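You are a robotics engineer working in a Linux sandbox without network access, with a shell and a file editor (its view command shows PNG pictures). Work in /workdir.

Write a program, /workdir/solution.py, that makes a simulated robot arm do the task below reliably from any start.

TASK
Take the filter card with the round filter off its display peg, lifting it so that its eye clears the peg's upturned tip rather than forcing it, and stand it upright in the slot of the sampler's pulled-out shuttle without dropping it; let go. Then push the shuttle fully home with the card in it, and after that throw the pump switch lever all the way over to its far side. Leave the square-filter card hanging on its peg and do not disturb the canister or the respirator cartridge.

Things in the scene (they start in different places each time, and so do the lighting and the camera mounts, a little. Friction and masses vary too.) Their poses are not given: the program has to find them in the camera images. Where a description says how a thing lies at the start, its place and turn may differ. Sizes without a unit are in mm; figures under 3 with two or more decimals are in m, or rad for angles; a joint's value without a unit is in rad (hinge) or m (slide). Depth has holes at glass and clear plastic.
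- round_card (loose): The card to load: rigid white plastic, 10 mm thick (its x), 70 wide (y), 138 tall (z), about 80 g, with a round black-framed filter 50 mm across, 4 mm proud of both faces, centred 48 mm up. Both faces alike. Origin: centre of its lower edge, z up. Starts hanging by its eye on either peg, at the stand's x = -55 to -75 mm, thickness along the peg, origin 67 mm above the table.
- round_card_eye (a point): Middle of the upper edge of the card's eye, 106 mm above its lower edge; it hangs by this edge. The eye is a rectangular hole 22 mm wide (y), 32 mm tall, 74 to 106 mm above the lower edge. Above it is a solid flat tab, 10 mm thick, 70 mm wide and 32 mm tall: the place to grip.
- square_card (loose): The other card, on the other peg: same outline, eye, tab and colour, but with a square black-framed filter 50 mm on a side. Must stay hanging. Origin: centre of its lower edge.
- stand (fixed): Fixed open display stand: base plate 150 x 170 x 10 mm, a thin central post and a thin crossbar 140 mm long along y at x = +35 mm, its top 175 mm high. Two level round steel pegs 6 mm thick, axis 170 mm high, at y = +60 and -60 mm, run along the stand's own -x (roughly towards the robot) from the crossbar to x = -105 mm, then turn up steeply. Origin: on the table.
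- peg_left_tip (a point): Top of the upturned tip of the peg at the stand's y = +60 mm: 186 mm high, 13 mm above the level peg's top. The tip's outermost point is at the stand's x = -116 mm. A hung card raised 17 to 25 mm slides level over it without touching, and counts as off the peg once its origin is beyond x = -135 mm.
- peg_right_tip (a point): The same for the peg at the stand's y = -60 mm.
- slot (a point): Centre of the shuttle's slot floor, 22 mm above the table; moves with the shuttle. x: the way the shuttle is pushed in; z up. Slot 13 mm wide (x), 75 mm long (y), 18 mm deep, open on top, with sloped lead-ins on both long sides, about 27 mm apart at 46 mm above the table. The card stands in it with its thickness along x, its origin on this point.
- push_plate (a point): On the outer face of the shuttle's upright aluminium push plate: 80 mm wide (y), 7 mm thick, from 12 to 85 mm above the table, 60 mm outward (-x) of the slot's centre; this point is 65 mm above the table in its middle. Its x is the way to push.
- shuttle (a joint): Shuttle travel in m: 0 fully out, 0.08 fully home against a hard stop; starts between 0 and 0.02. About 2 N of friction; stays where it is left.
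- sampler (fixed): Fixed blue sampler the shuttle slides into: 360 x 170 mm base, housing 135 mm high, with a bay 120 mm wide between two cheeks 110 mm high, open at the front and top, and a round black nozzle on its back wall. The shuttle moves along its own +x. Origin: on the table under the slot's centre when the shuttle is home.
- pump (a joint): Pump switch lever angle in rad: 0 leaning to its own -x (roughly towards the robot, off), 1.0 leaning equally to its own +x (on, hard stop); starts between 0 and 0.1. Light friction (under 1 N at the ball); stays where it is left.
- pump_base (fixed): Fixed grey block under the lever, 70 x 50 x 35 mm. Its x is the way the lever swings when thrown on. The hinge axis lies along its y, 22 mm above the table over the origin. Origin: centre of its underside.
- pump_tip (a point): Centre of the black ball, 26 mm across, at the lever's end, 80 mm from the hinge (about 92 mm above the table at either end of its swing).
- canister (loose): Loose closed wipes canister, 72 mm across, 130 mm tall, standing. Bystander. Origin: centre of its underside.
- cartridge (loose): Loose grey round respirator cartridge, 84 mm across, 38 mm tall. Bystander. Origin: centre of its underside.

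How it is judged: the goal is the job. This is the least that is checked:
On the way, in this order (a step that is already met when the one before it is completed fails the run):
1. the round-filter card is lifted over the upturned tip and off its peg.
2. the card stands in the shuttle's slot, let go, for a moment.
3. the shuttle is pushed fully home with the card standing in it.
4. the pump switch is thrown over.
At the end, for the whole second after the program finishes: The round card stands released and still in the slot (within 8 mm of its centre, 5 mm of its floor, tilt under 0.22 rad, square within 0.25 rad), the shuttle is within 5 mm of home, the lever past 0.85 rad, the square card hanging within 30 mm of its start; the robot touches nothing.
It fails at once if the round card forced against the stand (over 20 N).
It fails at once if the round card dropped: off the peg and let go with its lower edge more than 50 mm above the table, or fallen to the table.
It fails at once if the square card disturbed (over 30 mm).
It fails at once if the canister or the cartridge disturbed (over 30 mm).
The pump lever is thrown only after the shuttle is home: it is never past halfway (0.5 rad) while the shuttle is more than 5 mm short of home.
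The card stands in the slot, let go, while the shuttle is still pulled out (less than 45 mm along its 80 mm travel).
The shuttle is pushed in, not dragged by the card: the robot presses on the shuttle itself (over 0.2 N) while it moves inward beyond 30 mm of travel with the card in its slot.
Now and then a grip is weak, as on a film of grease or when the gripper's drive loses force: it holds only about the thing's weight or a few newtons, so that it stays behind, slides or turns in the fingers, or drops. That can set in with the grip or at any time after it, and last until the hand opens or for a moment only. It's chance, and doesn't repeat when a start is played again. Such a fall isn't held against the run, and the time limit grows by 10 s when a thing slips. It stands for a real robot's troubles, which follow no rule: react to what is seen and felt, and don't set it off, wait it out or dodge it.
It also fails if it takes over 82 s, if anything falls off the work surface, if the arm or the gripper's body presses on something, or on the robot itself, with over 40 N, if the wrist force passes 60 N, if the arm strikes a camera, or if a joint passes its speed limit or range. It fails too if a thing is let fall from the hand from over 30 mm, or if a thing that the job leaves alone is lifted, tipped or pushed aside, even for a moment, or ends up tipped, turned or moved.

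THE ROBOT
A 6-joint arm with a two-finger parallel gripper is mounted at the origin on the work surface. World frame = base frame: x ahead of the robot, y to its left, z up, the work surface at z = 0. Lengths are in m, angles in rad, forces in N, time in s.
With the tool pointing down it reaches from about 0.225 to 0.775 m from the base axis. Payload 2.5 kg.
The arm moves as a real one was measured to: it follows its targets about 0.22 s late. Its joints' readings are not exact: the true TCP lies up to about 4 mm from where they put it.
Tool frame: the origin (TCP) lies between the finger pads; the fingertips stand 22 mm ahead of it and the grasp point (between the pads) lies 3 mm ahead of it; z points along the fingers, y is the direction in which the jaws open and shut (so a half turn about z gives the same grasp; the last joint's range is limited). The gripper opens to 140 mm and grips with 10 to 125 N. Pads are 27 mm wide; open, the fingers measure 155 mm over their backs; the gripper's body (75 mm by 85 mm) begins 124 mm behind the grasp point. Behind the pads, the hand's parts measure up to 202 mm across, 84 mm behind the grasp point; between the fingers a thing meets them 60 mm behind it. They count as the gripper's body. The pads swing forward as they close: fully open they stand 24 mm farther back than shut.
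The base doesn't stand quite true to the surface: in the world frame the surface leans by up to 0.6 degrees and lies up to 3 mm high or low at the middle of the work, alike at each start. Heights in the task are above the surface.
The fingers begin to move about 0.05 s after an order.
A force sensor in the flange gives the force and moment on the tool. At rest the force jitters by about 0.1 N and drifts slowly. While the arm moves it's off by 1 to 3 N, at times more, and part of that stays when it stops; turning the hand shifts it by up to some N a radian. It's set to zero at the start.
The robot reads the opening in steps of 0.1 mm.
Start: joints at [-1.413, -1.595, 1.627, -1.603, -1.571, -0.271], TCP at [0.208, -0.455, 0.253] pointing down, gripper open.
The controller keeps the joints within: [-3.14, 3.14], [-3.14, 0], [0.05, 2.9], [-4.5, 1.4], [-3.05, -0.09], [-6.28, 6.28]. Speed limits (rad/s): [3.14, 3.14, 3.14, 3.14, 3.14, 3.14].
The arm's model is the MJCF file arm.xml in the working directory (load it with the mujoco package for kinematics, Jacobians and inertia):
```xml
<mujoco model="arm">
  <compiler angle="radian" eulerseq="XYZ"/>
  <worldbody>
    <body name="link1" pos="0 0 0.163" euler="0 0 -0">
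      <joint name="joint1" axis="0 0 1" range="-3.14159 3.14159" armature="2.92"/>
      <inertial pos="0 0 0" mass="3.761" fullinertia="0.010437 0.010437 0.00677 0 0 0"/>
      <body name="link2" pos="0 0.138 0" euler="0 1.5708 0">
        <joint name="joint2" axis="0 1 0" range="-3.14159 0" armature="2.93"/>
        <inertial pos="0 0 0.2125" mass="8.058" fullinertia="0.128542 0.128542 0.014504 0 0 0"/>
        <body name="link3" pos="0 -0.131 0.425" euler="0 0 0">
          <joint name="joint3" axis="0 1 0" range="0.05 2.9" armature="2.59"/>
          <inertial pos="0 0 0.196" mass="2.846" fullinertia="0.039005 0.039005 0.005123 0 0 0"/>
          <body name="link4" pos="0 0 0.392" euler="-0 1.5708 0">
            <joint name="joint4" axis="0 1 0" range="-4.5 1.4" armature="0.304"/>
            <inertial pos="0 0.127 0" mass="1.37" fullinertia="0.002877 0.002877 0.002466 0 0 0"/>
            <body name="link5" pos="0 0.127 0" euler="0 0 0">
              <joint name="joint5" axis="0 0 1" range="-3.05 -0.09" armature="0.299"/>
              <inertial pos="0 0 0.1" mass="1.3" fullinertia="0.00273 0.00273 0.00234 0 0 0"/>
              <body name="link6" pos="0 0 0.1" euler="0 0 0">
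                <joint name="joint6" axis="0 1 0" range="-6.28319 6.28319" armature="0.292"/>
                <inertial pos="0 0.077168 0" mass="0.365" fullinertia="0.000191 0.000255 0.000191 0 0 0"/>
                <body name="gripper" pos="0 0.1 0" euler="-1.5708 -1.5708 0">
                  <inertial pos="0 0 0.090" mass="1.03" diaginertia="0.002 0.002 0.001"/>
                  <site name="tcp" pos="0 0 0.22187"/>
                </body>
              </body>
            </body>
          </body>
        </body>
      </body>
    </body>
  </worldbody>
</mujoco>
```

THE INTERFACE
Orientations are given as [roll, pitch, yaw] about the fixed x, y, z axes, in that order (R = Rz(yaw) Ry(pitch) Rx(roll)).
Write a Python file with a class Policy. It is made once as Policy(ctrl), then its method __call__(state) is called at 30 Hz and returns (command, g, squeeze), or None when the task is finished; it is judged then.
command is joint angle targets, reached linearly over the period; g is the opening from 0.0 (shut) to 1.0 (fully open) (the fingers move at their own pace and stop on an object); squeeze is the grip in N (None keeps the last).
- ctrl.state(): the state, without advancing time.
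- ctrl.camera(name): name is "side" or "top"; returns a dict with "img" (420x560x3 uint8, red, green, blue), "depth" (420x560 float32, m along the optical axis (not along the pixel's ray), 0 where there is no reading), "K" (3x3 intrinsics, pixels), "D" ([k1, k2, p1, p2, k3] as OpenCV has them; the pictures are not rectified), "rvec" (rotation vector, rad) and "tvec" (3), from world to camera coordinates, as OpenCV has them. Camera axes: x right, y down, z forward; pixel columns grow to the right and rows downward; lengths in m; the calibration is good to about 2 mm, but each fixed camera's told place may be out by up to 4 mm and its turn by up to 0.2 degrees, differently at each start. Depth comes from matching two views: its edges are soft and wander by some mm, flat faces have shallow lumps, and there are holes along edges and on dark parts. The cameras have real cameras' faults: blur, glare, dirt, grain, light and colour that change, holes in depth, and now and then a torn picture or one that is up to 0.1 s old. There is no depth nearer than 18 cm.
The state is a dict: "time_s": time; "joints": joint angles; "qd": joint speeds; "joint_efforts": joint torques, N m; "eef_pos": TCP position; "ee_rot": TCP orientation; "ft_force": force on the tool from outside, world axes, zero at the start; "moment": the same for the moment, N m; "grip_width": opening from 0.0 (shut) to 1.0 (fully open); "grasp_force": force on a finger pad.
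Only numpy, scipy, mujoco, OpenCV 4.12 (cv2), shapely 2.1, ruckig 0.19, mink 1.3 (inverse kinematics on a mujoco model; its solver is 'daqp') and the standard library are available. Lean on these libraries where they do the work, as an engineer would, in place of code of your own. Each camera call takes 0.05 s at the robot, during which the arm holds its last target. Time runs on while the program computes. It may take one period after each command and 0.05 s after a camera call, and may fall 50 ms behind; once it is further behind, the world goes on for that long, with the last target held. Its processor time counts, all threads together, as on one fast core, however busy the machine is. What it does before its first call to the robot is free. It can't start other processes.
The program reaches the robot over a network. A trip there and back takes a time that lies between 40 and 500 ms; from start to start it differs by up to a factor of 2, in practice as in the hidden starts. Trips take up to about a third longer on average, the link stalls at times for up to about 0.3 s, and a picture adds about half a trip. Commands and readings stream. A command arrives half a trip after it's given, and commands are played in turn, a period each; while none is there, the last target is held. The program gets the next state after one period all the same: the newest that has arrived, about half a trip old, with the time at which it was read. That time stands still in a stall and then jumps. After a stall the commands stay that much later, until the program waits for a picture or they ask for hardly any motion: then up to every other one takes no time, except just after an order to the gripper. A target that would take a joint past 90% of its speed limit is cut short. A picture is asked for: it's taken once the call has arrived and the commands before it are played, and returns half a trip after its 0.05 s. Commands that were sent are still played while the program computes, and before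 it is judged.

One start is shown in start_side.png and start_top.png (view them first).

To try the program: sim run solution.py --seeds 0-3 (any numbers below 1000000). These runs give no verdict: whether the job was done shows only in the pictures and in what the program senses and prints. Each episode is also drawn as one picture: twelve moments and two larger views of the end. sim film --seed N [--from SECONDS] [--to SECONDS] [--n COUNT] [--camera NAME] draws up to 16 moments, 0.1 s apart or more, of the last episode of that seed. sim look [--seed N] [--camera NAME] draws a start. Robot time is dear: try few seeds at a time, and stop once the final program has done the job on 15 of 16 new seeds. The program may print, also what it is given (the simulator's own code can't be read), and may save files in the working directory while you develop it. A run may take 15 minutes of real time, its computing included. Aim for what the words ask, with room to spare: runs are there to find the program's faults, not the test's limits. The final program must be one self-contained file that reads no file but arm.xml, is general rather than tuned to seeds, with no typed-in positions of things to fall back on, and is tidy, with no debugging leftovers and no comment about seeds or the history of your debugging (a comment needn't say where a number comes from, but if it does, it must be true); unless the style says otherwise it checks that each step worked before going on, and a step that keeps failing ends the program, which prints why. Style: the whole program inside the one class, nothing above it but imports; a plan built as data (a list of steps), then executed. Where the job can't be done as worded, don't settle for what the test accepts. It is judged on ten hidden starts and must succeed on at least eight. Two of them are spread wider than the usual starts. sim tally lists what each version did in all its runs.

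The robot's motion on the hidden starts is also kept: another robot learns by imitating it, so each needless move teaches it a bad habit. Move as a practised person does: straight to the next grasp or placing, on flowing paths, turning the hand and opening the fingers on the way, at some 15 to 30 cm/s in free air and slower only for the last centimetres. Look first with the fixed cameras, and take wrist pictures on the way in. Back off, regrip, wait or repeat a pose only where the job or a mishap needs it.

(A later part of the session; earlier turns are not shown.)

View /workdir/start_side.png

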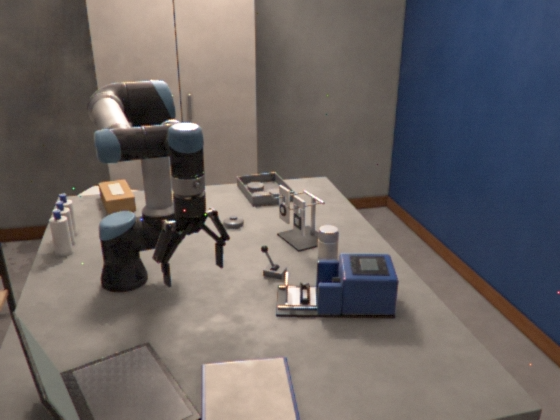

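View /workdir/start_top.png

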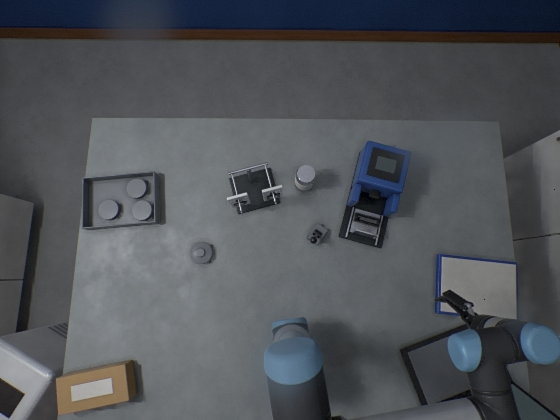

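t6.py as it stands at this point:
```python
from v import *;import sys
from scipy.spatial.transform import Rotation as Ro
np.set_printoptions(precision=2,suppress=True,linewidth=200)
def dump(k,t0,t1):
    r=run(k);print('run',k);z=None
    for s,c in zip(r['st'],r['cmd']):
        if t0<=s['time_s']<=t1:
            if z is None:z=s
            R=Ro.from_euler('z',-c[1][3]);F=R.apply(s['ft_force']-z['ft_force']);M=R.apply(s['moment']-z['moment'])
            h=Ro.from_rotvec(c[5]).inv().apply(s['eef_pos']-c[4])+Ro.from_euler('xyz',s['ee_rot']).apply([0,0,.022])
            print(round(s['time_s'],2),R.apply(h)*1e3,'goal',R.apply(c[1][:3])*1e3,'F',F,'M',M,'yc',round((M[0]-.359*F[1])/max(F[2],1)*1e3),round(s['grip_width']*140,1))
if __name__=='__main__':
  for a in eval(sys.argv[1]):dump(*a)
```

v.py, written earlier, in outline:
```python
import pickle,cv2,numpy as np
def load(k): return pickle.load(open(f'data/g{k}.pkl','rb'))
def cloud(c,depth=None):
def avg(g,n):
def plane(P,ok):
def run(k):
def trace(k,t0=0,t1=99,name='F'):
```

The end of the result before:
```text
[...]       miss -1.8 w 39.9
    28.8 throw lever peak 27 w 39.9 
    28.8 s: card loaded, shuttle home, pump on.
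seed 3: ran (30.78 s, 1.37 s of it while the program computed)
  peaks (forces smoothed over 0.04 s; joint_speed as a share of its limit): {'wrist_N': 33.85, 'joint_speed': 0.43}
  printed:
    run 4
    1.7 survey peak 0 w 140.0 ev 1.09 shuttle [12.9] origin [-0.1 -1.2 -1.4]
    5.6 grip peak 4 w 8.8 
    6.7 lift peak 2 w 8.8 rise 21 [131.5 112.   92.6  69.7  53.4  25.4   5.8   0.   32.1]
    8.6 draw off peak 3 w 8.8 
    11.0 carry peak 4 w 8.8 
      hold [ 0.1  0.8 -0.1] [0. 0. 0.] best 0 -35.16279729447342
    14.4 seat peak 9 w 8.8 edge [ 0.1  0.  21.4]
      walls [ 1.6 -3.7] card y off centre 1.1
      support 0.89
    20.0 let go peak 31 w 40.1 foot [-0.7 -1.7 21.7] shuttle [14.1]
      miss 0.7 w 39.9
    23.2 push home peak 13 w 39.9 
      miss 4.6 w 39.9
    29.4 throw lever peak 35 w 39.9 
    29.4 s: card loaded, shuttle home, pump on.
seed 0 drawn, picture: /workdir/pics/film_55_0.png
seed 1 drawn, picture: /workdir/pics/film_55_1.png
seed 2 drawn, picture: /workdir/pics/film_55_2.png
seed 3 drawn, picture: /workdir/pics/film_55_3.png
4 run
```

```bash
cd /workdir; python t6.py "[(5,23.9,24.8),(3,21.9,23.0),(4,22.9,23.7),(4,27.2,28.4)]"; python -c "
from v import *
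trace(5,12,25,'F');trace(4,12,31,'G')"
```

View /workdir/pics/G.png

View /workdir/pics/film_55_2.png

```text
run 5
23.9 [ 534.51 -254.23   56.91] goal [ 539.79 -254.13   56.87] F [0. 0. 0.] M [0. 0. 0.] yc 0 39.9
23.93 [ 534.85 -254.23   56.92] goal [ 540.12 -254.13   56.87] F [ 0.41  0.23 -0.15] M [ 0.01 -0.04  0.01] yc -73 39.9
23.97 [ 535.18 -254.23   56.91] goal [ 540.45 -254.13   56.87] F [-0.39  0.13 -0.44] M [ 0.01 -0.    0.01] yc -40 39.9
24.0 [ 535.52 -254.23   56.92] goal [ 540.79 -254.13   56.87] F [-0.45 -0.28 -0.24] M [ 0.   -0.02  0.  ] yc 103 39.9
24.03 [ 535.86 -254.23   56.92] goal [ 541.12 -254.13   56.87] F [ 0.2  -0.17 -0.28] M [ 0.01 -0.03  0.02] yc 71 39.9
24.06 [ 536.1  -254.22   56.91] goal [ 541.45 -254.13   56.87] F [ 0.1  -0.18 -0.74] M [ 0.02 -0.01  0.01] yc 80 39.9
24.06 [ 536.1  -254.22   56.91] goal [ 541.79 -254.13   56.87] F [ 0.1  -0.18 -0.74] M [ 0.02 -0.01  0.01] yc 80 39.9
24.06 [ 536.1  -254.22   56.91] goal [ 542.12 -254.13   56.87] F [ 0.1  -0.18 -0.74] M [ 0.02 -0.01  0.01] yc 80 39.9
24.06 [ 536.1  -254.22   56.91] goal [ 542.45 -254.13   56.87] F [ 0.1  -0.18 -0.74] M [ 0.02 -0.01  0.01] yc 80 39.9
24.06 [ 536.1  -254.22   56.91] goal [ 542.79 -254.13   56.87] F [ 0.1  -0.18 -0.74] M [ 0.02 -0.01  0.01] yc 80 39.9
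24.06 [ 536.1  -254.22   56.91] goal [ 543.12 -254.13   56.87] F [ 0.1  -0.18 -0.74] M [ 0.02 -0.01  0.01] yc 80 39.9
24.06 [ 536.1  -254.22   56.91] goal [ 543.45 -254.13   56.87] F [ 0.1  -0.18 -0.74] M [ 0.02 -0.01  0.01] yc 80 39.9
24.3 [ 537.33 -254.33   56.96] goal [ 535.64 -254.24   62.19] F [-24.59   6.36  20.01] M [2.17 5.6  0.76] yc -5 39.9
24.32 [ 537.39 -254.34   56.96] goal [ 534.02 -254.24   67.45] F [-26.03   6.66  21.58] M [2.29 5.9  0.8 ] yc -5 39.9
24.36 [ 537.45 -254.34   56.97] goal [ 532.39 -254.24   72.7 ] F [-27.37   7.15  22.12] M [2.41 6.21 0.85] yc -7 39.9
24.4 [ 537.51 -254.34   56.98] goal [ 530.77 -254.24   77.95] F [-28.7    7.26  23.1 ] M [2.52 6.53 0.88] yc -4 39.9
24.43 [ 537.55 -254.35   56.99] goal [ 529.14 -254.24   83.21] F [-29.45   7.46  24.03] M [2.58 6.71 0.9 ] yc -4 39.9
24.47 [ 537.63 -254.35   56.99] goal [ 527.52 -254.24   88.46] F [-31.7    8.02  25.19] M [2.74 7.13 0.97] yc -5 39.9
24.5 [ 537.72 -254.36   56.99] goal [ 525.89 -254.24   93.72] F [-33.84   8.62  26.49] M [2.93 7.58 1.02] yc -6 39.9
24.5 [ 537.72 -254.36   56.99] goal [ 524.27 -254.24   98.97] F [-33.84   8.62  26.49] M [2.93 7.58 1.02] yc -6 39.9
24.5 [ 537.72 -254.36   56.99] goal [ 522.64 -254.24  104.23] F [-33.84   8.62  26.49] M [2.93 7.58 1.02] yc -6 39.9
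24.58 [ 538.   -254.38   57.01] goal [ 521.01 -254.24  109.48] F [-39.92  11.2   32.12] M [3.5  9.01 1.25] yc -16 39.9
run 3
21.93 [ 472.88 -372.54   56.96] goal [ 477.09 -372.37   56.87] F [0. 0. 0.] M [0. 0. 0.] yc 0 39.9
21.95 [ 473.05 -372.54   56.97] goal [ 477.42 -372.37   56.87] F [ 0.18 -0.37 -0.19] M [0.01 0.   0.01] yc 140 39.9
21.99 [ 473.35 -372.55   56.97] goal [ 477.76 -372.37   56.87] F [ 0.17 -0.36 -0.22] M [0.02 0.02 0.01] yc 148 39.9
22.02 [ 473.59 -372.55   56.97] goal [ 478.09 -372.37   56.87] F [-0.16 -0.72  0.11] M [0.01 0.01 0.02] yc 272 39.9
22.06 [ 473.86 -372.54   56.97] goal [ 478.42 -372.37   56.87] F [ 0.48 -0.35 -0.69] M [0.01 0.01 0.01] yc 136 39.9
22.09 [ 474.14 -372.54   56.97] goal [ 478.76 -372.37   56.87] F [ 0.47 -0.23 -0.3 ] M [0.02 0.   0.01] yc 105 39.9
22.12 [ 474.43 -372.54   56.97] goal [ 479.09 -372.37   56.87] F [0.25 0.62 0.36] M [ 0.01  0.02 -0.01] yc -209 39.9
22.16 [ 474.72 -372.54   56.97] goal [ 479.42 -372.37   56.87] F [-0.83  0.47  0.32] M [ 0.02  0.02 -0.01] yc -155 39.9
22.19 [ 475.03 -372.55   56.97] goal [ 479.76 -372.37   56.87] F [-0.53  1.34  0.19] M [ 0.01  0.02 -0.03] yc -473 39.9
22.22 [ 475.27 -372.54   56.97] goal [ 480.09 -372.37   56.87] F [0.37 1.18 0.3 ] M [ 0.01  0.02 -0.01] yc -416 39.9
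22.26 [ 475.67 -372.54   56.97] goal [ 480.42 -372.37   56.87] F [-0.17  0.58  0.3 ] M [ 0.01  0.02 -0.01] yc -197 39.9
22.29 [ 475.99 -372.54   56.97] goal [ 480.76 -372.37   56.87] F [-0.21  1.16  0.48] M [ 0.01  0.01 -0.01] yc -402 39.9
22.33 [ 476.39 -372.54   56.97] goal [ 481.09 -372.37   56.87] F [-0.07  0.67  0.14] M [ 0.01  0.01 -0.01] yc -225 39.9
22.36 [ 476.64 -372.54   56.97] goal [ 481.42 -372.37   56.87] F [-0.26  0.67  0.03] M [ 0.01  0.01 -0.01] yc -225 39.9
22.39 [ 476.96 -372.55   56.97] goal [ 481.76 -372.37   56.87] F [0.28 0.03 0.33] M [0.01 0.02 0.01] yc -1 39.9
22.42 [ 477.22 -372.54   56.97] goal [ 482.09 -372.37   56.87] F [-0.25 -0.05  0.02] M [0.02 0.   0.01] yc 36 39.9
22.46 [ 477.63 -372.55   56.97] goal [ 482.42 -372.37   56.87] F [-0.8  -0.43  0.07] M [0.02 0.01 0.01] yc 176 39.9
22.49 [ 477.96 -372.54   56.97] goal [ 482.76 -372.37   56.87] F [-0.89 -0.13 -0.04] M [0.02 0.02 0.02] yc 61 39.9
22.53 [ 478.37 -372.55   56.97] goal [ 483.09 -372.37   56.87] F [-0.49 -0.11 -0.47] M [ 0.02  0.01 -0.  ] yc 59 39.9
22.56 [ 478.62 -372.54   56.97] goal [ 483.42 -372.37   56.87] F [-0.51 -0.16 -0.39] M [ 0.02 -0.01  0.01] yc 81 39.9
22.6 [ 478.94 -372.57   56.96] goal [ 477.19 -372.45   62.18] F [-5.29  0.73  2.8 ] M [0.43 0.98 0.16] yc 62 39.9
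22.62 [ 479.07 -372.58   56.95] goal [ 475.56 -372.45   67.43] F [-7.7   2.12  5.36] M [0.77 1.51 0.27] yc 1 39.9
22.66 [ 479.24 -372.6    56.96] goal [ 473.94 -372.45   72.68] F [-10.96   3.75   7.86] M [1.15 2.24 0.4 ] yc -25 39.9
22.69 [ 479.4  -372.63   56.98] goal [ 472.31 -372.45   77.94] F [-13.96   4.93  10.28] M [1.55 2.98 0.53] yc -22 39.9
22.73 [ 479.53 -372.64   56.99] goal [ 470.69 -372.45   83.19] F [-16.71   6.25  12.99] M [1.87 3.58 0.65] yc -29 39.9
22.76 [ 479.5  -372.64   57.02] goal [ 469.06 -372.45   88.45] F [-15.97   5.69  11.9 ] M [1.83 3.46 0.65] yc -18 39.9
22.79 [ 479.34 -372.67   57.06] goal [ 467.44 -372.45   93.7 ] F [-13.08   4.57   8.89] M [1.43 2.88 0.48] yc -24 39.9
22.82 [ 479.18 -372.61   57.11] goal [ 465.81 -372.45   98.96] F [-8.56  3.26  3.98] M [0.88 2.21 0.28] yc -73 39.9
22.86 [ 478.96 -372.55   57.25] goal [ 464.19 -372.45  104.21] F [-4.13  1.17 -2.29] M [0.17 1.45 0.02] yc -251 39.9
22.89 [ 478.71 -372.48   57.58] goal [ 462.56 -372.45  109.47] F [-0.47 -0.83 -4.12] M [-0.25  0.47 -0.12] yc 45 39.9
22.93 [ 474.73 -377.22   58.46] goal [ 460.3  -367.86  110.32] F [ 1.52 -0.15 -2.85] M [-0.18 -0.21 -0.07] yc -123 39.9
22.96 [ 470.58 -382.     59.91] goal [ 458.19 -363.27  111.17] F [ 1.13  0.82 -3.2 ] M [-0.19 -0.44 -0.08] yc -483 39.9
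22.99 [ 466.11 -386.71   61.81] goal [ 456.21 -358.68  112.02] F [ 1.25 -0.15 -2.87] M [-0.2  -0.42 -0.06] yc -146 39.9
run 4
22.92 [ 605.55 -131.97   57.03] goal [ 610.6  -131.64   56.87] F [0. 0. 0.] M [0. 0. 0.] yc 0 39.9
22.96 [ 605.96 -131.97   57.02] goal [ 610.94 -131.64   56.87] F [ 0.52 -0.29  0.25] M [-0.01 -0.    0.  ] yc 92 39.9
22.98 [ 606.13 -131.97   57.03] goal [ 611.27 -131.64   56.87] F [ 0.51 -0.09  0.03] M [-0.01 -0.01  0.  ] yc 22 39.9
23.02 [ 606.63 -131.97   57.02] goal [ 611.6  -131.64   56.87] F [ 0.82 -0.45 -0.44] M [-0.01 -0.01  0.  ] yc 149 39.9
23.05 [ 606.87 -131.98   57.02] goal [ 611.94 -131.64   56.87] F [ 0.76 -0.47 -0.15] M [-0.01 -0.01  0.  ] yc 162 39.9
23.1 [ 607.38 -131.97   57.02] goal [ 612.27 -131.64   56.87] F [-0.07 -0.19 -0.36] M [-0.    0.01 -0.01] yc 67 39.9
23.12 [ 607.63 -131.96   57.03] goal [ 612.6  -131.64   56.87] F [ 0.06 -0.34 -0.14] M [-0.01  0.02 -0.01] yc 111 39.9
23.16 [ 607.91 -131.99   57.02] goal [ 612.94 -131.64   56.87] F [-4.13  0.4   2.67] M [0.14 0.94 0.01] yc -2 39.9
23.19 [ 608.12 -132.     57.01] goal [ 606.36 -131.83   62.22] F [-8.52  1.59  6.06] M [0.36 1.89 0.06] yc -34 39.9
23.22 [ 608.27 -132.02   57.03] goal [ 604.73 -131.83   67.48] F [-11.12   2.03   8.54] M [0.51 2.56 0.12] yc -26 39.9
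23.26 [ 608.49 -132.02   57.04] goal [ 603.11 -131.83   72.73] F [-16.27   2.83  12.38] M [0.75 3.7  0.18] yc -22 39.9
23.29 [ 608.68 -132.04   57.06] goal [ 601.48 -131.83   77.99] F [-20.15   3.41  14.8 ] M [0.92 4.58 0.23] yc -21 39.9
23.32 [ 608.86 -132.04   57.07] goal [ 599.86 -131.83   83.24] F [-23.57   3.58  17.79] M [1.1  5.49 0.28] yc -10 39.9
23.36 [ 608.96 -132.06   57.09] goal [ 598.23 -131.83   88.5 ] F [-25.83   4.    19.58] M [1.26 6.08 0.34] yc -9 39.9
23.39 [ 608.86 -132.09   57.11] goal [ 596.6  -131.83   93.75] F [-23.63   3.5   16.92] M [1.16 5.6  0.32] yc -6 39.9
23.43 [ 608.67 -132.1    57.15] goal [ 594.98 -131.83   99.  ] F [-19.04   2.65  11.76] M [0.9  4.64 0.22] yc -4 39.9
23.45 [ 608.49 -132.08   57.2 ] goal [ 593.35 -131.83  104.26] F [-14.89   2.22   7.69] M [0.68 3.77 0.15] yc -15 39.9
23.49 [ 608.11 -132.02   57.35] goal [ 591.73 -131.83  109.51] F [-5.85  0.29 -1.78] M [0.17 2.14 0.  ] yc 68 39.9
23.52 [ 602.37 -154.72   57.69] goal [ 582.8  -146.71  110.85] F [-0.21  0.09 -6.22] M [ 0.06  0.64 -0.01] yc 30 39.9
23.56 [ 595.89 -177.21   58.68] goal [ 573.6  -161.11  112.2 ] F [ 1.9   0.2  -3.81] M [ 0.14 -0.17  0.07] yc 68 39.9
23.58 [ 588.59 -199.47   59.85] goal [ 564.15 -175.04  113.54] F [ 2.5  -0.6  -3.64] M [ 0.09 -0.45  0.07] yc 307 39.9
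23.62 [ 579.94 -221.39   62.39] goal [ 554.46 -188.49  114.88] F [ 3.38  0.24 -3.09] M [ 0.08 -0.44  0.09] yc -5 39.9
23.65 [ 570.6  -242.95   64.27] goal [ 544.57 -201.48  116.22] F [ 2.98 -0.22 -2.62] M [ 0.06 -0.43  0.07] yc 142 39.9
23.69 [ 559.87 -264.     68.04] goal [ 534.48 -214.    117.56] F [ 1.37 -0.85 -2.8 ] M [ 0.05 -0.43  0.07] yc 351 39.9
run 4
27.23 [ 478.28 -337.55   82.11] goal [ 483.51 -337.3    82.21] F [0. 0. 0.] M [0. 0. 0.] yc 0 39.9
27.26 [ 478.61 -337.54   82.11] goal [ 483.84 -337.3    82.21] F [-0.73  0.32 -0.93] M [ 0.02  0.01 -0.  ] yc -89 39.9
27.29 [ 478.93 -337.53   82.1 ] goal [ 484.17 -337.3    82.21] F [-0.57  0.36 -0.39] M [ 0.03  0.01 -0.  ] yc -97 39.9
27.32 [ 479.26 -337.53   82.1 ] goal [ 484.51 -337.3    82.21] F [-0.73  0.38 -0.67] M [0.04 0.01 0.01] yc -96 39.9
27.36 [ 479.59 -337.52   82.09] goal [ 484.84 -337.3    82.21] F [-0.63  0.1  -0.46] M [ 0.05  0.01 -0.  ] yc 16 39.9
27.39 [ 479.92 -337.51   82.09] goal [ 485.17 -337.3    82.21] F [-0.29  0.9  -0.34] M [0.06 0.02 0.  ] yc -266 39.9
27.42 [ 480.17 -337.52   82.09] goal [ 485.51 -337.3    82.21] F [-0.54  0.46 -0.48] M [ 0.06  0.02 -0.01] yc -100 39.9
27.46 [ 480.58 -337.51   82.08] goal [ 485.84 -337.3    82.21] F [-0.49  0.76 -1.08] M [0.07 0.02 0.01] yc -203 39.9
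27.48 [ 480.83 -337.51   82.08] goal [ 486.17 -337.3    82.21] F [-0.41  0.79 -0.58] M [0.06 0.03 0.01] yc -218 39.9
27.52 [ 481.25 -337.51   82.08] goal [ 486.51 -337.3    82.21] F [-0.92  0.87 -1.18] M [0.08 0.03 0.01] yc -230 39.9
27.56 [ 481.58 -337.5    82.07] goal [ 486.84 -337.3    82.21] F [-0.44  1.06 -1.37] M [ 0.08  0.03 -0.  ] yc -306 39.9
27.59 [ 481.91 -337.51   82.08] goal [ 487.17 -337.3    82.21] F [-0.22  0.3  -1.29] M [0.08 0.03 0.  ] yc -25 39.9
27.62 [ 482.24 -337.5    82.08] goal [ 487.51 -337.3    82.21] F [-0.05  0.23 -1.11] M [0.08 0.03 0.  ] yc 0 39.9
27.66 [ 482.57 -337.5    82.07] goal [ 487.84 -337.3    82.21] F [-0.74  0.01 -0.6 ] M [0.07 0.05 0.02] yc 69 39.9
27.69 [ 482.91 -337.5    82.07] goal [ 488.17 -337.3    82.21] F [-0.61 -0.12 -0.56] M [ 0.07  0.04 -0.  ] yc 116 39.9
27.73 [ 483.24 -337.5    82.08] goal [ 488.51 -337.3    82.21] F [-0.03 -0.48 -0.31] M [0.07 0.03 0.01] yc 244 39.9
27.76 [ 483.57 -337.5    82.07] goal [ 488.84 -337.3    82.21] F [-0.6  -0.07 -0.57] M [0.08 0.05 0.  ] yc 103 39.9
27.79 [ 483.9  -337.5    82.07] goal [ 489.17 -337.3    82.21] F [-0.87  0.04 -0.39] M [0.07 0.05 0.  ] yc 59 39.9
27.82 [ 484.24 -337.5    82.07] goal [ 489.51 -337.3    82.21] F [-0.9  -0.28 -0.64] M [0.07 0.05 0.01] yc 169 39.9
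27.86 [ 484.57 -337.5    82.07] goal [ 489.84 -337.3    82.21] F [-0.7  -0.54 -0.18] M [0.06 0.05 0.01] yc 258 39.9
27.9 [ 484.98 -337.5    82.07] goal [ 490.17 -337.3    82.21] F [-0.37  0.06 -0.34] M [0.06 0.05 0.01] yc 40 39.9
27.92 [ 485.14 -337.5    82.06] goal [ 490.51 -337.3    82.21] F [-0.43  0.02  0.05] M [0.06 0.06 0.  ] yc 52 39.9
27.96 [ 485.57 -337.5    82.06] goal [ 490.84 -337.3    82.21] F [-0.81 -0.08  0.22] M [0.06 0.07 0.  ] yc 90 39.9
27.99 [ 485.89 -337.5    82.07] goal [ 491.17 -337.3    82.21] F [-0.66 -0.1  -0.1 ] M [0.06 0.06 0.  ] yc 99 39.9
28.02 [ 486.23 -337.5    82.07] goal [ 491.51 -337.3    82.21] F [-1.01  0.43 -0.52] M [0.08 0.07 0.01] yc -76 39.9
28.06 [ 486.56 -337.5    82.06] goal [ 491.84 -337.3    82.21] F [-0.85  0.77 -0.41] M [0.09 0.07 0.  ] yc -186 39.9
28.09 [ 486.89 -337.5    82.06] goal [ 492.17 -337.3    82.21] F [-0.85  0.57 -0.39] M [ 0.09  0.08 -0.01] yc -118 39.9
28.12 [ 487.22 -337.49   82.06] goal [ 492.51 -337.3    82.21] F [-0.92  0.39 -0.61] M [0.08 0.08 0.  ] yc -60 39.9
28.16 [ 487.55 -337.5    82.06] goal [ 492.84 -337.3    82.21] F [-0.19  0.6  -0.59] M [0.08 0.08 0.01] yc -133 39.9
28.18 [ 487.8  -337.5    82.06] goal [ 493.17 -337.3    82.21] F [-0.07  0.17 -0.48] M [0.08 0.08 0.01] yc 17 39.9
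28.23 [ 488.21 -337.49   82.05] goal [ 493.51 -337.3    82.21] F [-0.56 -0.18 -0.66] M [0.07 0.08 0.01] yc 139 39.9
28.26 [ 488.55 -337.5    82.05] goal [ 493.84 -337.3    82.21] F [-0.4   0.05 -0.85] M [0.07 0.09 0.  ] yc 52 39.9
28.29 [ 488.86 -337.49   82.05] goal [ 494.17 -337.3    82.21] F [-1.29  0.26 -0.35] M [ 0.09  0.51 -0.  ] yc -7 39.9
28.32 [ 489.02 -337.49   81.99] goal [ 494.51 -337.3    82.21] F [-3.17  0.15  0.49] M [0.12 1.09 0.01] yc 65 39.9
28.36 [ 489.17 -337.51   81.95] goal [ 494.84 -337.3    82.21] F [-5.21  0.75  1.58] M [0.21 1.67 0.01] yc -35 39.9
28.38 [ 489.25 -337.51   81.94] goal [ 495.17 -337.3    82.21] F [-5.83  0.67  1.69] M [0.27 1.95 0.02] yc 15 39.9
```

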